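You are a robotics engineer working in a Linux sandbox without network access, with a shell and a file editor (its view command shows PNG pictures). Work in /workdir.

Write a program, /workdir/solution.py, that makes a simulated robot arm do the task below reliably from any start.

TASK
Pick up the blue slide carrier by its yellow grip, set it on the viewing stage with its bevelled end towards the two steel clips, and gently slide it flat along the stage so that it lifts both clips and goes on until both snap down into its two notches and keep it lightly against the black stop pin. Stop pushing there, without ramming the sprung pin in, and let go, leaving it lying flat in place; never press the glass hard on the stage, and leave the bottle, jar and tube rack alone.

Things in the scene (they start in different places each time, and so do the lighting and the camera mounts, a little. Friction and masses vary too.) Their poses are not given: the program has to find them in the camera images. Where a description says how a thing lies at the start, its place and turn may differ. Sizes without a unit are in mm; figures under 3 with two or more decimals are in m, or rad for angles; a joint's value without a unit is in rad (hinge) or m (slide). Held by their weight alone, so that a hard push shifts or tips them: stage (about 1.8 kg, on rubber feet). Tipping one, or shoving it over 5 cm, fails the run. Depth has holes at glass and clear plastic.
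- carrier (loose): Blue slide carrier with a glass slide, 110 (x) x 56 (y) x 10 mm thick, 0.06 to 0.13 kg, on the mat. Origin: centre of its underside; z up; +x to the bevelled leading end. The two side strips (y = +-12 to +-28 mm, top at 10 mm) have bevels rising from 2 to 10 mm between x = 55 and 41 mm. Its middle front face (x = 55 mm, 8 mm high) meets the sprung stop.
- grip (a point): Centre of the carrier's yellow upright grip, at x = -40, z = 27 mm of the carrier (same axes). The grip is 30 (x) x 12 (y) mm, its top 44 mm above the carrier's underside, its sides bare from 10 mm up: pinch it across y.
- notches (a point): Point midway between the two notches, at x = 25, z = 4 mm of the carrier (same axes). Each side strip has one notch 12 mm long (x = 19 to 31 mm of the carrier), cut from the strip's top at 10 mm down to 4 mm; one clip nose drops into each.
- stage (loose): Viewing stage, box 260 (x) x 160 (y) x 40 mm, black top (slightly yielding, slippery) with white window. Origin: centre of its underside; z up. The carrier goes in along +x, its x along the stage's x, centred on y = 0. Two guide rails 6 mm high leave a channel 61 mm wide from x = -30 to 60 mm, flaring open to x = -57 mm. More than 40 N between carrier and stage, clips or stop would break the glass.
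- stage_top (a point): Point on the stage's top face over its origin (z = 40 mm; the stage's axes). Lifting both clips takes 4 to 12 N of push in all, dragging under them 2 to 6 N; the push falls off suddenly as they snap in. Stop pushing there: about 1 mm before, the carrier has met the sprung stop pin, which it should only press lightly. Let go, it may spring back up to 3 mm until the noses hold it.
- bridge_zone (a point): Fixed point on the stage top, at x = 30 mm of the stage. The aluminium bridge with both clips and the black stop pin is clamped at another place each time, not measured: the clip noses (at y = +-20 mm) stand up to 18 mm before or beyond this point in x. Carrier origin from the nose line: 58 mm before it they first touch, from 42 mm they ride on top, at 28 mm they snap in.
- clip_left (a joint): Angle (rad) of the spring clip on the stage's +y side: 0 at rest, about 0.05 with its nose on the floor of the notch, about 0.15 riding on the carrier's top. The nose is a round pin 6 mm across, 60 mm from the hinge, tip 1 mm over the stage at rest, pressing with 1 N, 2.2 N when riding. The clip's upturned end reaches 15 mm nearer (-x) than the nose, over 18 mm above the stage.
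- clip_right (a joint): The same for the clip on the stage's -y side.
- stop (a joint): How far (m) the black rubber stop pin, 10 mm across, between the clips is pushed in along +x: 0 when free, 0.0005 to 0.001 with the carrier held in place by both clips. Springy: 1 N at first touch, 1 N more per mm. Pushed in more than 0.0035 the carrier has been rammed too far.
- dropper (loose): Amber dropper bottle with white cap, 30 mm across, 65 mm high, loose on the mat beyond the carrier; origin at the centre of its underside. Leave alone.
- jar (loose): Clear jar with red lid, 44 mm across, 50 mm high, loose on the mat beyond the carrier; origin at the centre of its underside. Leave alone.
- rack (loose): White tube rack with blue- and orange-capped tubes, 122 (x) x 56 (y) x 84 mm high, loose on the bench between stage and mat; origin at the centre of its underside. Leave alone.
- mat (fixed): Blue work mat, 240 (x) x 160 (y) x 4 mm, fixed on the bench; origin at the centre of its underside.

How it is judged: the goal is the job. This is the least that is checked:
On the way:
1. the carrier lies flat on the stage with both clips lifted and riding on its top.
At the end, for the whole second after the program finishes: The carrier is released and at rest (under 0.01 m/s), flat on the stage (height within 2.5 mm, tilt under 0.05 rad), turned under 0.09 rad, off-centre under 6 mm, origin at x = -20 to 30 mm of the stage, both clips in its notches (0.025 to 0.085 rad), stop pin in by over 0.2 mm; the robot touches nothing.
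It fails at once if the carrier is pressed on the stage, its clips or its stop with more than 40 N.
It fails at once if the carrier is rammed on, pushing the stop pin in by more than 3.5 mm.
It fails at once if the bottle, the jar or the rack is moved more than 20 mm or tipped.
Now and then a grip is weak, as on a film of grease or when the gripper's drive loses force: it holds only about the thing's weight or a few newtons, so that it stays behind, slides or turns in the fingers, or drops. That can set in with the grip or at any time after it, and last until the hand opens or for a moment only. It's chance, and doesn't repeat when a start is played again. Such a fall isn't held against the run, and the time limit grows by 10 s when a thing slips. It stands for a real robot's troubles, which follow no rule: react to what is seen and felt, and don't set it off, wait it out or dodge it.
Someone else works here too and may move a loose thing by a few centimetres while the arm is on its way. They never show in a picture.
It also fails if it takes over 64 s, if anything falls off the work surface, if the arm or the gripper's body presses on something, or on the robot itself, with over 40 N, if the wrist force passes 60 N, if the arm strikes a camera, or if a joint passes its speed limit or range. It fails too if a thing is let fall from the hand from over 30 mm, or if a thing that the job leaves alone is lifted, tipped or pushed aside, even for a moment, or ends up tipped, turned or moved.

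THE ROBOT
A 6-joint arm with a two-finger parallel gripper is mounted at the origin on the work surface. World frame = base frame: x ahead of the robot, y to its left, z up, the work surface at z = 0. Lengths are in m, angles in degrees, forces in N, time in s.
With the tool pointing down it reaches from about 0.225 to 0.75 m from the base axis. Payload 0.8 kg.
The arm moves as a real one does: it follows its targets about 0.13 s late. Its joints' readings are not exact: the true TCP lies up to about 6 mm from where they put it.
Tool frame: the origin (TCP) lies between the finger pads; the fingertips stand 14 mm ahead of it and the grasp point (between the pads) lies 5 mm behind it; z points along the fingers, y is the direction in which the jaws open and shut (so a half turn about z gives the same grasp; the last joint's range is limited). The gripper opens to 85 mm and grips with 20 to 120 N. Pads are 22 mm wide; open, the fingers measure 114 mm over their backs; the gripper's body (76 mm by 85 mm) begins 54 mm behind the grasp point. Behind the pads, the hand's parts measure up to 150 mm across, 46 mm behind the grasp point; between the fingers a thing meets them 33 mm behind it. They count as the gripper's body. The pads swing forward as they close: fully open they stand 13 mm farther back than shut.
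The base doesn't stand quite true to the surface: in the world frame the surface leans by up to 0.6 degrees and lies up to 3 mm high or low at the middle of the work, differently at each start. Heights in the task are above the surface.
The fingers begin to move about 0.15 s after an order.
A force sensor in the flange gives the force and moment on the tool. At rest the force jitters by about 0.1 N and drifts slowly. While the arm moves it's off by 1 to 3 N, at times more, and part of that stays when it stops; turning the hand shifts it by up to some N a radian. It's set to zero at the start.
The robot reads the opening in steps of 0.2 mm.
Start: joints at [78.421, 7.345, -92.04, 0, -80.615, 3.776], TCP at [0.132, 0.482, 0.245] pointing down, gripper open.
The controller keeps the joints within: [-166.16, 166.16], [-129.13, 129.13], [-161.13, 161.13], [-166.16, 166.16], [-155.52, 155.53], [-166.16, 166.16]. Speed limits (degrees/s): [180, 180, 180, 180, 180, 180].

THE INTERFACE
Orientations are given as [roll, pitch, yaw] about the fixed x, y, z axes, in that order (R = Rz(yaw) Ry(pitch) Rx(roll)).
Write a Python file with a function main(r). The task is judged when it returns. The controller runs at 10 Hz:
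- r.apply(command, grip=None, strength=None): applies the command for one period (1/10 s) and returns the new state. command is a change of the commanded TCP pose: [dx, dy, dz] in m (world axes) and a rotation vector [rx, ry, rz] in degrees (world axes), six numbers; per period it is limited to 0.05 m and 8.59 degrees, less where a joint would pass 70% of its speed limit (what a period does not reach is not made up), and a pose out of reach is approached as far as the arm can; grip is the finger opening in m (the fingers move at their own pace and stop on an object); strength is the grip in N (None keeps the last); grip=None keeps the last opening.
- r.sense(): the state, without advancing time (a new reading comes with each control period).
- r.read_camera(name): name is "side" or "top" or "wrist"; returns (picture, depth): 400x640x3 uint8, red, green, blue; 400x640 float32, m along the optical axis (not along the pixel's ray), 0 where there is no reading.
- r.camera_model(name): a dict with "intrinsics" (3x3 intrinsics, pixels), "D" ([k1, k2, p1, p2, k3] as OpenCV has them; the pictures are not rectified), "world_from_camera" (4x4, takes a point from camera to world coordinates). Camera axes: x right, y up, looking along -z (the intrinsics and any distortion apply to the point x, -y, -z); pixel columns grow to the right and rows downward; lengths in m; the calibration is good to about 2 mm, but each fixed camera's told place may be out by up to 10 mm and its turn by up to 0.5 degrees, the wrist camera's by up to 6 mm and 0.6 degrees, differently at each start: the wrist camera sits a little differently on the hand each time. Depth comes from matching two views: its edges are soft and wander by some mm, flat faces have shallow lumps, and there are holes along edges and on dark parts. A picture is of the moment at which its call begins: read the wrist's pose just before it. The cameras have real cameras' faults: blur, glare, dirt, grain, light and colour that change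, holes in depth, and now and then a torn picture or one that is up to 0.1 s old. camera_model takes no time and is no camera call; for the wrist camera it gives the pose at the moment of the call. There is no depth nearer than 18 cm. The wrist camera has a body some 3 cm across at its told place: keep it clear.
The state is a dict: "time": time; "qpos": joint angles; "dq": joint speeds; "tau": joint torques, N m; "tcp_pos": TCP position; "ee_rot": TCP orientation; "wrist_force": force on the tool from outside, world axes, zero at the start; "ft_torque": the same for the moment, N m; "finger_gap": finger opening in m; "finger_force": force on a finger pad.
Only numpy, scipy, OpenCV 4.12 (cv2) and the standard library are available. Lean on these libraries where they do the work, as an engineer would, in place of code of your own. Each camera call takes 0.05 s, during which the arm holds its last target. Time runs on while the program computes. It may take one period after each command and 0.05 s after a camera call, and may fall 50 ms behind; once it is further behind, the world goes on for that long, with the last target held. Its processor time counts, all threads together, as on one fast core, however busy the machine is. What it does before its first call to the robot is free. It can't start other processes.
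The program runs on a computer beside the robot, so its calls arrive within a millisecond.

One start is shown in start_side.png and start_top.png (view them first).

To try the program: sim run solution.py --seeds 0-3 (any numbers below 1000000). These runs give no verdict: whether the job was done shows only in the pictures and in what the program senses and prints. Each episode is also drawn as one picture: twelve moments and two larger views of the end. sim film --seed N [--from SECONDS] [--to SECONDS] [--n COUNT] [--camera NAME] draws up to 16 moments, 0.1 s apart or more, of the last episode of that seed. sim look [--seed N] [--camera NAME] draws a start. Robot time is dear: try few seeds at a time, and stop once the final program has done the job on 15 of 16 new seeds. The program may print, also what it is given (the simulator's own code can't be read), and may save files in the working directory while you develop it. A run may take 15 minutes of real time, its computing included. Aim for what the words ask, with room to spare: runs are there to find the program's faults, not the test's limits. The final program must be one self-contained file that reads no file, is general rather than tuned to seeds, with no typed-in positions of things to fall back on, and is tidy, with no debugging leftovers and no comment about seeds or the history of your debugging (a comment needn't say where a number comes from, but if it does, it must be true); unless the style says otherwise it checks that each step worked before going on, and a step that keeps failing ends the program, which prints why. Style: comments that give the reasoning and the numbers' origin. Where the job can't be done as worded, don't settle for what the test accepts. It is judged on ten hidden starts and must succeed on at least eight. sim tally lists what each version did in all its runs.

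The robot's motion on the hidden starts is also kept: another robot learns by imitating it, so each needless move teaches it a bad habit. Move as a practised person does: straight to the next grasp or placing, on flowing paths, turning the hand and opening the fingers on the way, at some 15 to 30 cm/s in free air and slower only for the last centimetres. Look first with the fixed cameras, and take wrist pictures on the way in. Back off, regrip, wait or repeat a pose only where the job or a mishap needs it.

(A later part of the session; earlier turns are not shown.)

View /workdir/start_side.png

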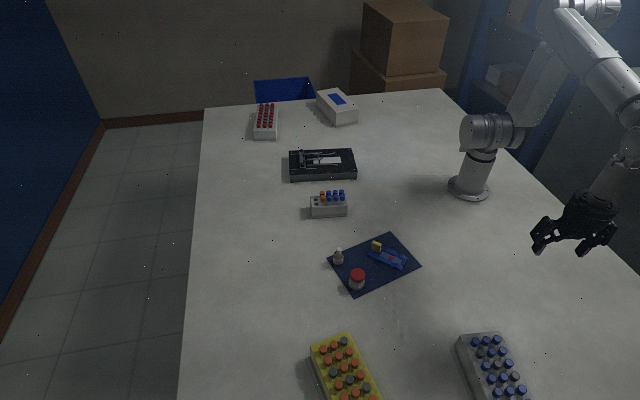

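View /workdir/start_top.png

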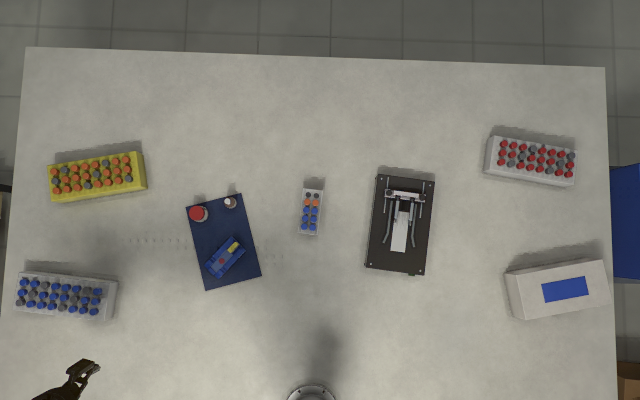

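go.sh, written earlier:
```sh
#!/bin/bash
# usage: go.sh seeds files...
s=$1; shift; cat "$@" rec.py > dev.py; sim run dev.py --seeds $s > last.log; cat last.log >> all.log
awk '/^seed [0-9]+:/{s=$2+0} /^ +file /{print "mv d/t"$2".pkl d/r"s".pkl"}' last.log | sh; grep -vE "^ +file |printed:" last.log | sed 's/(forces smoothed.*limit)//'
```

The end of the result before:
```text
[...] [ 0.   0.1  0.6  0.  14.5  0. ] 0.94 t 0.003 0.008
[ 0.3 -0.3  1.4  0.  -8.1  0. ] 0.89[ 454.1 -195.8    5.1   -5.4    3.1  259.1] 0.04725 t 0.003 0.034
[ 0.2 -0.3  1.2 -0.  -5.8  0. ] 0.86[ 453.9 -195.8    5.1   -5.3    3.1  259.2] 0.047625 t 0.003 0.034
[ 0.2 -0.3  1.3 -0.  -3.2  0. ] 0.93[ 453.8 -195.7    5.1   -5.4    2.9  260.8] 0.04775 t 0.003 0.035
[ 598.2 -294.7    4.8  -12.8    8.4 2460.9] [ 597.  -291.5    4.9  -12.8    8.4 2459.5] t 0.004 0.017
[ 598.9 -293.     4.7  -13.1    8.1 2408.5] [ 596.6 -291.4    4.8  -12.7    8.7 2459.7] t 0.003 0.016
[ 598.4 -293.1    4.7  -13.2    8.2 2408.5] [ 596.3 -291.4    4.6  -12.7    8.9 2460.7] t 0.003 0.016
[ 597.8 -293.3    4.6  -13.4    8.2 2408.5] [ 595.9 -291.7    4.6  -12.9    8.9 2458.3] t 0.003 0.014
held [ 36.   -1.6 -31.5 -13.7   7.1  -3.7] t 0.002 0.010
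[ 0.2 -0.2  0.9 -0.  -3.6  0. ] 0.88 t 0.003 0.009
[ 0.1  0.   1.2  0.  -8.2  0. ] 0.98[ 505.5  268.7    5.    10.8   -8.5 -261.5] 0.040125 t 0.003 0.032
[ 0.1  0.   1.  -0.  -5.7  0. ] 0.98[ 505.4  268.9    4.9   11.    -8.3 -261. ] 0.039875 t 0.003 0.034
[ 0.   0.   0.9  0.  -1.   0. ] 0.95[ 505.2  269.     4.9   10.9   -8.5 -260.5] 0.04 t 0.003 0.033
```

```bash
cd /workdir; ./go.sh 3-4 a_see.py b_cal.py | cut -c5-
```

```text
 3: ran (21.3 s)
aks : {'wrist_N': 7.61, 'joint_speed': 0.43}; upsets: ['stage was moved 25 mm at 7.1 s']
C [ 0.597  0.11   0.124  0.005  0.007 -2.487] [  580.6    87.6     8.8     6.     26.  -2816.5]
C [ 0.614  0.102  0.091  0.006  0.023 -2.606] [  580.5    87.9     8.5     6.9    25.1 -2817.4]
C [ 0.618  0.101  0.057  0.007  0.025 -2.63 ] [  580.3    87.9     8.2     7.2    24.5 -2816.3]
C [ 0.617  0.101  0.041  0.007  0.024 -2.631] [  580.1    88.      8.4     7.     24.3 -2817.6]
held [ 39.1  -1.2 -32.1   4.   -1.6 -21.8]
  h [  0.4   1.   -0.9  -0.  -23.6   0. ] 0.73
  h [  0.5   1.   -0.4  -0.  -38.    0. ] 0.76
  h [  0.4   0.9   0.1  -0.  -23.7   0. ] 0.73
  h [  0.9   1.   -1.5  -0.  -78.    0. ] 0.81
  h [  0.8   0.8  -0.5  -0.  -60.    0. ] 0.76
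  h [  0.6   1.2  -0.8  -0.  -41.9   0. ] 0.8
  h [  0.6   0.9   1.4   0.  -19.6   0. ] 0.83
  h [ 0.5  0.9  1.7 -0.  -9.6  0. ] 0.72
  h [  0.7   1.   -0.8  -0.  -69.5   0. ] 0.66
  h [  0.7   1.1   0.7  -0.  -54.2   0. ] 0.82
S [ 0.426 -0.269  0.15  -0.006 -0.003 -0.216] (array([ 508.1, -282.1,    3.4,    0.3,  -18.7,   35.4]), None)
  h [  0.5   1.    0.6  -0.  -46.6   0. ] 0.84
S [ 0.402 -0.282  0.137 -0.005 -0.013 -0.017] (array([ 507.9, -282.4,    3.4,   -0.8,  -17.1,   39.3]), np.float64(0.022375))
  h [  0.4   0.9   0.7  -0.  -52.3   0. ] 0.85
S [ 0.394 -0.286  0.108 -0.005 -0.015  0.054] (array([ 507.8, -282.7,    3.3,   -1.2,  -16.1,   38.9]), np.float64(0.022625))
  h [ 0.2  1.1 -0.1 -0.   4.1  0. ] 0.91
S [ 0.393 -0.287  0.081 -0.006 -0.014  0.061] (array([ 507.8, -282.8,    3.2,   -1.3,  -16.1,   38. ]), np.float64(0.02275))
  h [  0.2   1.1  -0.2   0.  -27.9   0. ] 0.89
S [ 0.393 -0.286  0.076 -0.006 -0.015  0.06 ] (array([ 507.9, -282.7,    3.2,   -1.2,  -16.2,   38. ]), np.float64(0.02325))
10.05 d 97.74 y 0.14 z 3.03 [ 0.   0.5 -0.4] [-0.03  0.05 -0.01]
10.20 d 97.84 y 0.08 z 2.06 [-0.  -0.1  0.1] [-0.04  0.04 -0.  ]
10.35 d 97.87 y -0.02 z 1.64 [-0.2 -0.3 -0.2] [-0.04  0.04 -0.02]
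10.45 d 97.89 y -0.02 z 1.25 [-0.6  0.1 -0.2] [-0.02  0.05 -0.02]
10.55 d 97.93 y -0.01 z 0.80 [-0.3  0.2 -0.1] [-0.04  0.04 -0.  ]
10.65 d 97.97 y -0.02 z 0.38 [-0.5  0.3 -0.2] [-0.02  0.02 -0.01]
10.75 d 97.86 y -0.12 z 0.26 [-0.4  0.6  3.2] [ 0.05  0.07 -0.  ]
10.85 d 97.72 y -0.31 z 0.24 [-1.3  1.6  9.2] [0.23 0.23 0.03]
10.95 d 95.97 y -1.06 z 0.26 [-2.1  0.8  7. ] [0.11 0.32 0.01]
11.05 d 93.21 y -1.24 z 0.27 [-1.9 -0.1  5.8] [ 0.01  0.25 -0.  ]
11.20 d 89.61 y -0.87 z 0.24 [-1.2  0.1  4.3] [-0.08  0.17 -0.03]
11.30 d 87.10 y -0.33 z 0.21 [-1.3 -0.6  2. ] [-0.09  0.08 -0.01]
11.40 d 83.94 y 0.11 z 0.22 [-1.1  0.   1.8] [-0.07  0.03 -0.02]
11.50 d 80.78 y 0.35 z 0.22 [-1.2  0.2  2. ] [-0.07  0.03 -0.03]
11.60 d 77.63 y 0.50 z 0.21 [-1.1  0.   2.4] [-0.07  0.04 -0.02]
11.70 d 74.57 y 0.50 z 0.22 [-1.3 -0.2  2.3] [-0.07  0.06 -0.02]
11.80 d 71.54 y 0.43 z 0.22 [-1.3  0.1  2.1] [-0.07  0.06 -0.02]
11.90 d 68.52 y 0.36 z 0.20 [-0.6  0.3  2.6] [-0.07  0.07 -0.01]
12.05 d 65.07 y 0.23 z 0.21 [-1.5 -0.1  3.5] [-0.04  0.12 -0.01]
12.15 d 64.45 y 0.21 z 0.21 [-1.2  0.   3.3] [-0.04  0.11 -0.01]
12.25 d 63.94 y 0.20 z 0.19 [-1.  -0.1  3.3] [-0.06  0.1  -0.02]
12.35 d 63.35 y 0.16 z 0.18 [-1.   0.1  3.3] [-0.06  0.1  -0.01]
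12.45 d 62.73 y 0.12 z 0.18 [-1.2 -0.2  3.4] [-0.06  0.1  -0.01]
12.55 d 62.12 y 0.10 z 0.18 [-1.5  0.3  3.1] [-0.06  0.09 -0.01]
12.65 d 61.52 y 0.12 z 0.19 [-1.1 -0.   2.6] [-0.07  0.09 -0.02]
12.75 d 60.90 y 0.10 z 0.19 [-1.3 -0.4  2.8] [-0.08  0.08 -0.03]
12.90 d 60.17 y 0.07 z 0.19 [-1.4  0.5  2.9] [-0.06  0.09 -0.01]
13.00 d 59.69 y 0.09 z 0.18 [-1.3  0.2  2.7] [-0.08  0.09 -0.02]
13.10 d 59.10 y 0.07 z 0.18 [-1.4  0.3  3. ] [-0.07  0.09 -0.02]
13.20 d 58.46 y 0.05 z 0.19 [-1.3  0.2  3.3] [-0.07  0.1  -0.01]
13.30 d 57.87 y 0.04 z 0.17 [-1.5  0.1  3.1] [-0.06  0.11 -0.01]
13.40 d 57.28 y 0.02 z 0.18 [-1.2  0.1  3.1] [-0.07  0.12 -0.02]
13.50 d 56.86 y 0.04 z 0.16 [-2.   0.3  3.8] [-0.09  0.27 -0.03]
13.60 d 56.53 y 0.07 z 0.14 [-3.2  0.3  4.1] [-0.09  0.46 -0.04]
13.75 d 55.99 y 0.03 z 0.13 [-4.9  0.2  5.4] [-0.07  0.65 -0.03]
13.85 d 55.68 y 0.02 z 0.10 [-5.3 -0.2  5.1] [-0.07  0.75  0.  ]
13.95 d 55.11 y 0.03 z 0.13 [-5.2  0.4  4.4] [-0.09  0.73  0.  ]
14.05 d 54.42 y 0.05 z 0.19 [-5.4  0.3  3.5] [-0.08  0.73 -0.02]
14.15 d 53.69 y 0.11 z 0.26 [-5.5  0.3  2.6] [-0.08  0.8  -0.02]
14.25 d 52.63 y 0.17 z 0.30 [-5.3  0.2  1.9] [-0.07  0.86 -0.01]
14.35 d 51.35 y 0.16 z 0.35 [-5.  -0.2  1.6] [-0.06  0.9  -0.02]
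14.45 d 50.13 y 0.14 z 0.31 [-5.7 -0.1  1.9] [-0.07  0.94 -0.02]
14.60 d 48.66 y 0.10 z 0.25 [-6.6  0.1  2.5] [-0.05  0.94 -0.01]
14.70 d 47.74 y 0.09 z 0.20 [-6.8  0.7  2.8] [-0.06  0.99  0.  ]
14.80 d 46.60 y 0.04 z 0.19 [-6.6 -0.3  2.9] [-0.07  1.02 -0.01]
14.90 d 45.43 y 0.01 z 0.18 [-7.1 -0.2  3. ] [-0.08  1.02 -0.01]
15.00 d 44.31 y 0.00 z 0.15 [-7.3 -0.1  3.2] [-0.1   1.09 -0.01]
15.10 d 43.08 y -0.02 z 0.15 [-6.4 -0.6  3.2] [-0.09  0.95  0.  ]
15.20 d 41.38 y -0.04 z 0.24 [-3.4 -0.2  1.8] [-0.05  0.54  0.  ]
15.30 d 39.75 y -0.01 z 0.28 [-3.  -0.1  0.5] [-0.02  0.48 -0.01]
15.45 d 38.28 y 0.01 z 0.25 [-2.9 -0.5  0.5] [-0.04  0.45 -0.  ]
15.55 d 37.39 y -0.01 z 0.21 [-2.7 -0.1  0.5] [-0.02  0.46 -0.  ]
15.65 d 36.28 y -0.13 z 0.17 [-2.4  0.5  2.6] [ 0.01  0.48 -0.  ]
15.75 d 35.61 y -0.20 z 0.16 [-2.3  0.2  3.2] [0.03 0.52 0.01]
15.85 d 35.22 y -0.26 z 0.17 [-2.9  0.   3.9] [ 0.03  0.54 -0.  ]
15.95 d 34.87 y -0.27 z 0.17 [-3.  -0.2  4.6] [ 0.01  0.55 -0.  ]
16.05 d 34.50 y -0.26 z 0.15 [-3.3 -0.5  4. ] [-0.04  0.56 -0.01]
16.15 d 34.14 y -0.22 z 0.16 [-3.5 -0.6  3.9] [-0.07  0.56 -0.02]
16.25 d 33.77 y -0.14 z 0.13 [-3.5 -0.6  4.3] [-0.11  0.53 -0.03]
16.35 d 33.38 y -0.07 z 0.16 [-3.3 -0.7  3.6] [-0.15  0.51 -0.04]
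16.45 d 33.01 y 0.01 z 0.16 [-3.5 -0.7  3.5] [-0.15  0.47 -0.03]
16.55 d 32.65 y 0.13 z 0.14 [-3.3 -0.5  2.6] [-0.14  0.45 -0.02]
16.65 d 32.24 y 0.20 z 0.14 [-3.4 -0.2  2.3] [-0.1   0.41 -0.02]
16.75 d 31.76 y 0.22 z 0.16 [-3.  -0.4  1.7] [-0.08  0.36 -0.02]
16.85 d 31.26 y 0.22 z 0.16 [-2.4 -0.   1.2] [-0.03  0.23  0.01]
16.95 d 30.68 y 0.17 z 0.16 [-1.8  0.6  1.9] [0.02 0.12 0.02]
17.05 d 30.00 y 0.13 z 0.21 [1.1 0.5 0.5] [-0.01 -0.29  0.02]
17.15 d 28.66 y 0.21 z 0.28 [4.5 0.9 0. ] [ 0.09 -0.7  -0.05]
17.25 d 28.22 y 0.22 z 0.27 [4.  1.5 1.9] [ 0.19 -0.61 -0.1 ]
17.35 d 28.20 y 0.20 z 0.22 [3.5 2.1 4. ] [ 0.24 -0.55 -0.08]
17.45 d 28.17 y 0.16 z 0.19 [2.6 2.9 5.7] [ 0.38 -0.44 -0.07]
17.55 d 28.16 y 0.11 z 0.15 [1.7 3.1 6.3] [ 0.43 -0.36 -0.04]
17.65 d 28.14 y 0.06 z 0.12 [1.3 2.9 5.8] [ 0.39 -0.28 -0.03]
17.75 d 28.06 y -0.01 z 0.09 [0.9 2.5 5.5] [ 0.33 -0.22 -0.  ]
17.85 d 27.99 y -0.11 z 0.08 [-0.5  3.1  5.7] [ 0.35 -0.05  0.01]
17.95 d 27.94 y -0.19 z 0.06 [-1.7  2.7  5.5] [0.31 0.15 0.03]
18.05 d 27.83 y -0.22 z 0.03 [-3.2  1.9  4.9] [0.24 0.36 0.05]
18.15 d 27.71 y -0.31 z 0.04 [-4.   1.1  4.6] [0.16 0.55 0.08]
18.25 d 27.39 y -0.36 z 0.08 [-4.5  0.4  3.6] [0.08 0.69 0.05]
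18.35 d 26.88 y -0.35 z 0.18 [-4.5  0.4  2.9] [0.04 0.78 0.02]
26.24941525342625 [-5.1 -0.4  2.4]
26.201235114279214 [-5.3 -0.3  2.6]
26.1972747589381 [-5.4 -0.3  2.6]
final 22.6875 [35.6 -0.2 40.3  0.   3.5 19.4] [-3.3  0.7 40.2  0.5  3.2 17.6]
final 22.6875 [-7.1  0.2 40.3 -0.4  3.6  2.2] [-5.3  1.1 40.2  0.4  3.2  2.1]
final 22.6875 [-5.7  0.4 40.2 -0.2  3.7  7. ] [-5.2  1.3 40.2  0.4  3.2  5.9]
 4: ran (19.72 s, 0.07 s of it while the program computed)
aks : {'wrist_N': 7.13, 'joint_speed': 0.24}
C [ 0.466 -0.12   0.13  -0.     0.009  0.198] [ 546.8 -170.7    6.8   -3.8   -2.2   42.2]
C [ 0.495 -0.157  0.108 -0.003  0.001  0.088] [ 546.7 -170.6    6.7   -4.4   -2.1   47.3]
C [ 0.505 -0.171  0.074 -0.004 -0.002  0.052] [ 546.5 -170.3    6.7   -4.6   -1.9   51. ]
C [ 0.506 -0.172  0.045 -0.005 -0.002  0.051] [ 546.4 -170.3    6.8   -4.6   -1.9   51.6]
held [ 39.7  -0.2 -32.8   0.5   1.7   4.3]
  h [  0.1   0.2  -1.3   0.  -11.2   0. ] 0.88
  h [  0.3   0.   -0.4  -0.  -25.8   0. ] 0.85
  h [ 0.2 -0.1  0.  -0.  -8.5  0. ] 0.82
  h [  0.2   0.   -0.4  -0.  -16.1   0. ] 0.83
  h [  0.1   0.1  -1.   -0.  -14.5   0. ] 0.86
  h [  0.2   0.1  -0.7  -0.  -15.4   0. ] 0.87
  h [  0.2   0.1   0.1  -0.  -14.1   0. ] 0.82
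S [ 0.444  0.203  0.15  -0.004  0.005 -0.193] (array([ 553.7,  243.5,    2.8,    4.7,   -1.9, -247.8]), np.float64(0.016))
  h [ 0.1 -0.3  1.4  0.  -5.7  0. ] 0.88
S [ 0.443  0.252  0.14   0.002 -0.001 -0.235] (array([ 553.2,  244.9,    2.5,    6. ,   -1.4, -252.1]), np.float64(0.01625))
  h [ 0.1 -0.3  1.2 -0.  -6.8  0. ] 0.84
S [ 0.442  0.271  0.112  0.005 -0.003 -0.254] (array([ 552.6,  244.7,    2.4,    6.6,   -0.9, -256.6]), np.float64(0.016125))
  h [ 0.1 -0.2  1.  -0.   8.9  0. ] 0.84
S [ 0.442  0.274  0.084  0.006 -0.003 -0.261] (array([ 552.2,  244.4,    2.3,    6.8,   -0.7, -258.1]), np.float64(0.016375))
  h [ 0.1 -0.2  1.  -0.   3.7  0. ] 0.85
S [ 0.441  0.274  0.077  0.006 -0.002 -0.262] (array([ 552.2,  244.3,    2.3,    6.7,   -0.8, -257.8]), np.float64(0.016625))
8.20 d 91.36 y 0.10 z 3.49 [ 0.4  0.1 -0.1] [ 0.13  0.01 -0.04]
8.35 d 91.44 y 0.08 z 2.18 [-0.3  0.2  0.4] [ 0.12  0.03 -0.04]
8.50 d 91.42 y 0.13 z 1.77 [-0.4  0.2  0.2] [ 0.13  0.02 -0.04]
8.60 d 91.44 y 0.10 z 1.38 [ 0.  -0.3 -0. ] [ 0.12  0.01 -0.04]
8.70 d 91.48 y 0.06 z 0.92 [ 0.3 -0.3  0.1] [ 0.12  0.01 -0.04]
8.80 d 91.50 y 0.02 z 0.48 [ 0.2 -0.4  0.3] [ 0.1   0.02 -0.04]
8.90 d 91.47 y 0.05 z 0.36 [-0.8 -1.1  3.6] [-0.04  0.14 -0.04]
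9.00 d 91.36 y 0.17 z 0.31 [-1.5 -2.2  9. ] [-0.24  0.28 -0.07]
9.10 d 89.58 y 0.82 z 0.35 [-1.6 -0.8  8.1] [-0.12  0.33 -0.07]
9.20 d 86.81 y 1.00 z 0.37 [-2.1  0.   5.9] [-0.01  0.27 -0.05]
9.35 d 83.11 y 0.54 z 0.34 [-1.7 -0.2  4.3] [ 0.07  0.17 -0.05]
9.45 d 80.52 y 0.03 z 0.33 [-0.7 -0.3  3.3] [ 0.06  0.11 -0.04]
9.55 d 77.39 y -0.32 z 0.32 [-0.4  0.   2.2] [ 0.09  0.05 -0.04]
9.65 d 74.24 y -0.54 z 0.32 [ 0.2 -0.2  1.6] [ 0.09 -0.01 -0.04]
9.75 d 71.17 y -0.61 z 0.28 [-0.4 -0.4  1. ] [ 0.09  0.01 -0.04]
9.85 d 68.29 y -0.50 z 0.32 [-0.4 -0.6  1. ] [ 0.09  0.   -0.04]
9.95 d 67.00 y -0.37 z 0.31 [-0.7 -0.6  1.3] [ 0.07  0.04 -0.05]
10.05 d 66.41 y -0.24 z 0.32 [-1.6 -0.3  1.4] [ 0.05  0.06 -0.04]
10.20 d 65.70 y -0.04 z 0.30 [-1.3  0.2  2.6] [ 0.04  0.1  -0.05]
10.30 d 65.20 y 0.10 z 0.33 [-1.6 -0.5  3.2] [-0.    0.14 -0.07]
10.40 d 64.57 y 0.18 z 0.32 [-1.8 -0.4  3.8] [-0.01  0.16 -0.06]
10.50 d 63.96 y 0.21 z 0.31 [-1.8 -0.7  4.3] [-0.01  0.17 -0.07]
10.60 d 63.34 y 0.16 z 0.32 [-1.5 -0.1  3.9] [ 0.03  0.16 -0.06]
10.70 d 62.76 y 0.08 z 0.30 [-1.4 -0.1  3.6] [ 0.05  0.15 -0.06]
10.80 d 62.17 y -0.01 z 0.30 [-1.3 -0.4  3.4] [ 0.05  0.14 -0.06]
10.90 d 61.61 y -0.09 z 0.30 [-1.9  0.2  3.6] [ 0.06  0.14 -0.05]
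11.05 d 60.89 y -0.14 z 0.29 [-1.3  0.2  3.5] [ 0.06  0.11 -0.06]
11.15 d 60.44 y -0.17 z 0.29 [-1.3 -0.1  3.1] [ 0.04  0.1  -0.05]
11.25 d 59.85 y -0.17 z 0.30 [-1.4  0.1  2.7] [ 0.06  0.1  -0.06]
11.35 d 59.24 y -0.16 z 0.30 [-1.5 -0.3  2.5] [ 0.06  0.09 -0.06]
11.45 d 58.62 y -0.12 z 0.31 [-1.2  0.4  2.6] [ 0.06  0.08 -0.06]
11.55 d 58.05 y -0.08 z 0.28 [-1.1 -0.1  2.2] [ 0.04  0.08 -0.06]
11.65 d 57.40 y -0.04 z 0.30 [-0.7 -0.   2. ] [ 0.05  0.07 -0.06]
11.75 d 56.81 y 0.01 z 0.27 [-0.6 -0.   2.6] [ 0.05  0.07 -0.06]
11.90 d 56.34 y 0.04 z 0.26 [-2.1 -0.4  3.9] [-0.03  0.29 -0.06]
12.00 d 56.14 y 0.09 z 0.21 [-3.3 -0.4  4.8] [-0.05  0.5  -0.06]
12.10 d 55.87 y 0.17 z 0.21 [-4.6 -0.5  5.1] [-0.03  0.66 -0.06]
12.20 d 55.44 y 0.22 z 0.19 [-4.8  0.2  4.5] [ 0.02  0.7  -0.07]
12.30 d 54.69 y 0.27 z 0.25 [-4.6 -0.1  3.7] [ 0.03  0.66 -0.04]
12.40 d 53.92 y 0.17 z 0.25 [-4.7  0.4  3.8] [ 0.09  0.72 -0.05]
12.50 d 52.83 y 0.06 z 0.29 [-5.1  0.1  3. ] [ 0.09  0.75 -0.03]
12.60 d 51.59 y -0.08 z 0.30 [-5.6  0.5  2.4] [ 0.08  0.82 -0.05]
12.75 d 49.92 y -0.25 z 0.34 [-5.7 -0.3  2.3] [ 0.08  0.86 -0.04]
12.85 d 48.94 y -0.31 z 0.34 [-5.6 -0.5  1.7] [ 0.07  0.89 -0.05]
12.95 d 47.78 y -0.29 z 0.30 [-6.1 -0.5  2.4] [ 0.07  0.94 -0.05]
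13.05 d 46.60 y -0.23 z 0.28 [-6.6 -0.2  2.8] [ 0.06  0.95 -0.05]
13.15 d 45.42 y -0.17 z 0.27 [-6.4 -0.1  2.8] [ 0.04  0.97 -0.05]
13.25 d 44.25 y -0.11 z 0.26 [-6.3  0.1  3.2] [ 0.04  0.98 -0.05]
13.35 d 43.17 y -0.09 z 0.21 [-6.8  0.1  3.3] [ 0.06  0.94 -0.05]
13.45 d 41.48 y -0.05 z 0.31 [-3.5  0.2  0.9] [ 0.08  0.53 -0.05]
13.60 d 39.33 y -0.22 z 0.32 [-2.7  0.   0.4] [ 0.04  0.44 -0.04]
13.70 d 38.47 y -0.26 z 0.29 [-3.1  0.3  0.3] [ 0.05  0.43 -0.06]
13.80 d 37.32 y -0.11 z 0.30 [-2.7 -0.2  1. ] [-0.    0.45 -0.06]
13.90 d 36.23 y 0.06 z 0.28 [-3.1 -0.   2.3] [-0.05  0.49 -0.07]
14.00 d 35.58 y 0.16 z 0.27 [-2.9 -0.2  3.5] [-0.08  0.51 -0.07]
14.10 d 35.21 y 0.24 z 0.27 [-3.2 -0.5  4.3] [-0.09  0.56 -0.05]
14.20 d 34.90 y 0.30 z 0.27 [-3.3 -0.8  4.7] [-0.1   0.55 -0.06]
14.30 d 34.60 y 0.33 z 0.23 [-3.5 -0.2  4.2] [-0.08  0.56 -0.06]
14.40 d 34.28 y 0.32 z 0.22 [-3.4  0.1  4.2] [-0.02  0.55 -0.06]
14.50 d 33.92 y 0.30 z 0.24 [-3.5  0.4  4.4] [ 0.02  0.53 -0.05]
14.60 d 33.56 y 0.23 z 0.24 [-3.2  0.3  4. ] [ 0.05  0.49 -0.04]
14.70 d 33.19 y 0.13 z 0.22 [-3.4  0.6  3.4] [ 0.11  0.48 -0.02]
14.80 d 32.82 y 0.00 z 0.23 [-2.8  0.2  3.2] [ 0.1   0.44 -0.03]
14.90 d 32.43 y -0.11 z 0.23 [-3.   0.3  2.5] [ 0.11  0.42 -0.03]
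15.00 d 32.02 y -0.21 z 0.23 [-2.7 -0.3  2.2] [ 0.08  0.38 -0.01]
15.10 d 31.54 y -0.24 z 0.23 [-2.1 -0.7  1.9] [ 0.02  0.3  -0.03]
15.20 d 31.00 y -0.24 z 0.23 [-1.5 -0.7  2. ] [-0.02  0.22 -0.05]
15.30 d 30.45 y -0.20 z 0.24 [-0.6 -0.1  1. ] [-0.02  0.08 -0.05]
15.40 d 29.88 y -0.14 z 0.26 [-0.1 -0.7  1.7] [-0.04 -0.06 -0.07]
15.50 d 28.51 y -0.26 z 0.39 [ 6.6 -0.4 -2.4] [ 0.08 -1.08 -0.01]
15.60 d 28.16 y -0.27 z 0.33 [ 2.7 -0.7  1.9] [-0.03 -0.42 -0.03]
15.70 d 28.15 y -0.23 z 0.29 [ 1.8 -1.6  4.3] [-0.24 -0.29 -0.05]
15.80 d 28.17 y -0.19 z 0.22 [ 0.7 -2.4  6.5] [-0.36 -0.15 -0.09]
15.90 d 28.17 y -0.13 z 0.20 [-0.1 -3.   6.9] [-0.41 -0.04 -0.11]
16.00 d 28.15 y -0.11 z 0.17 [-1.  -2.8  5.8] [-0.36  0.02 -0.12]
16.10 d 28.13 y -0.05 z 0.14 [-2.2 -3.   5.8] [-0.37  0.17 -0.14]
16.20 d 28.05 y 0.09 z 0.14 [-3.8 -2.8  5.5] [-0.36  0.36 -0.15]
16.30 d 27.88 y 0.23 z 0.12 [-4.7 -2.7  4.7] [-0.3   0.51 -0.14]
16.40 d 27.59 y 0.42 z 0.13 [-5.1 -1.8  4.2] [-0.2   0.61 -0.12]
16.50 d 27.16 y 0.49 z 0.19 [-5.2 -0.8  3.4] [-0.1   0.68 -0.11]
16.60 d 26.69 y 0.42 z 0.25 [-5.  -0.5  2.1] [ 0.    0.76 -0.07]
16.70 d 26.20 y 0.34 z 0.32 [-5.3 -0.1  1.9] [ 0.07  0.87 -0.05]
25.560051183780985 [-6.6 -0.5  2.3]
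25.493725761900933 [-7.  -0.3  2.4]
25.479289273623106 [-6.9 -0.5  2.3]
final 16.25 [ 7.5  0.1 40.4  0.9  3.3 -2.7] [-9.1  0.1 40.3  0.1  2.7 -2.1]
final 16.25 [ 0.   0.2 40.4  1.   3.1 -1. ] [-11.6   0.2  40.3   0.1   2.7  -1. ]
final 16.25 [-11.9   0.3  40.4   1.    3.2   4.4] [-11.5   0.6  40.3   0.1   2.7   4.3]
 3 drawn, picture: /workdir/pics/film_13_3.png
 4 drawn, picture: /workdir/pics/film_13_4.png
n
```

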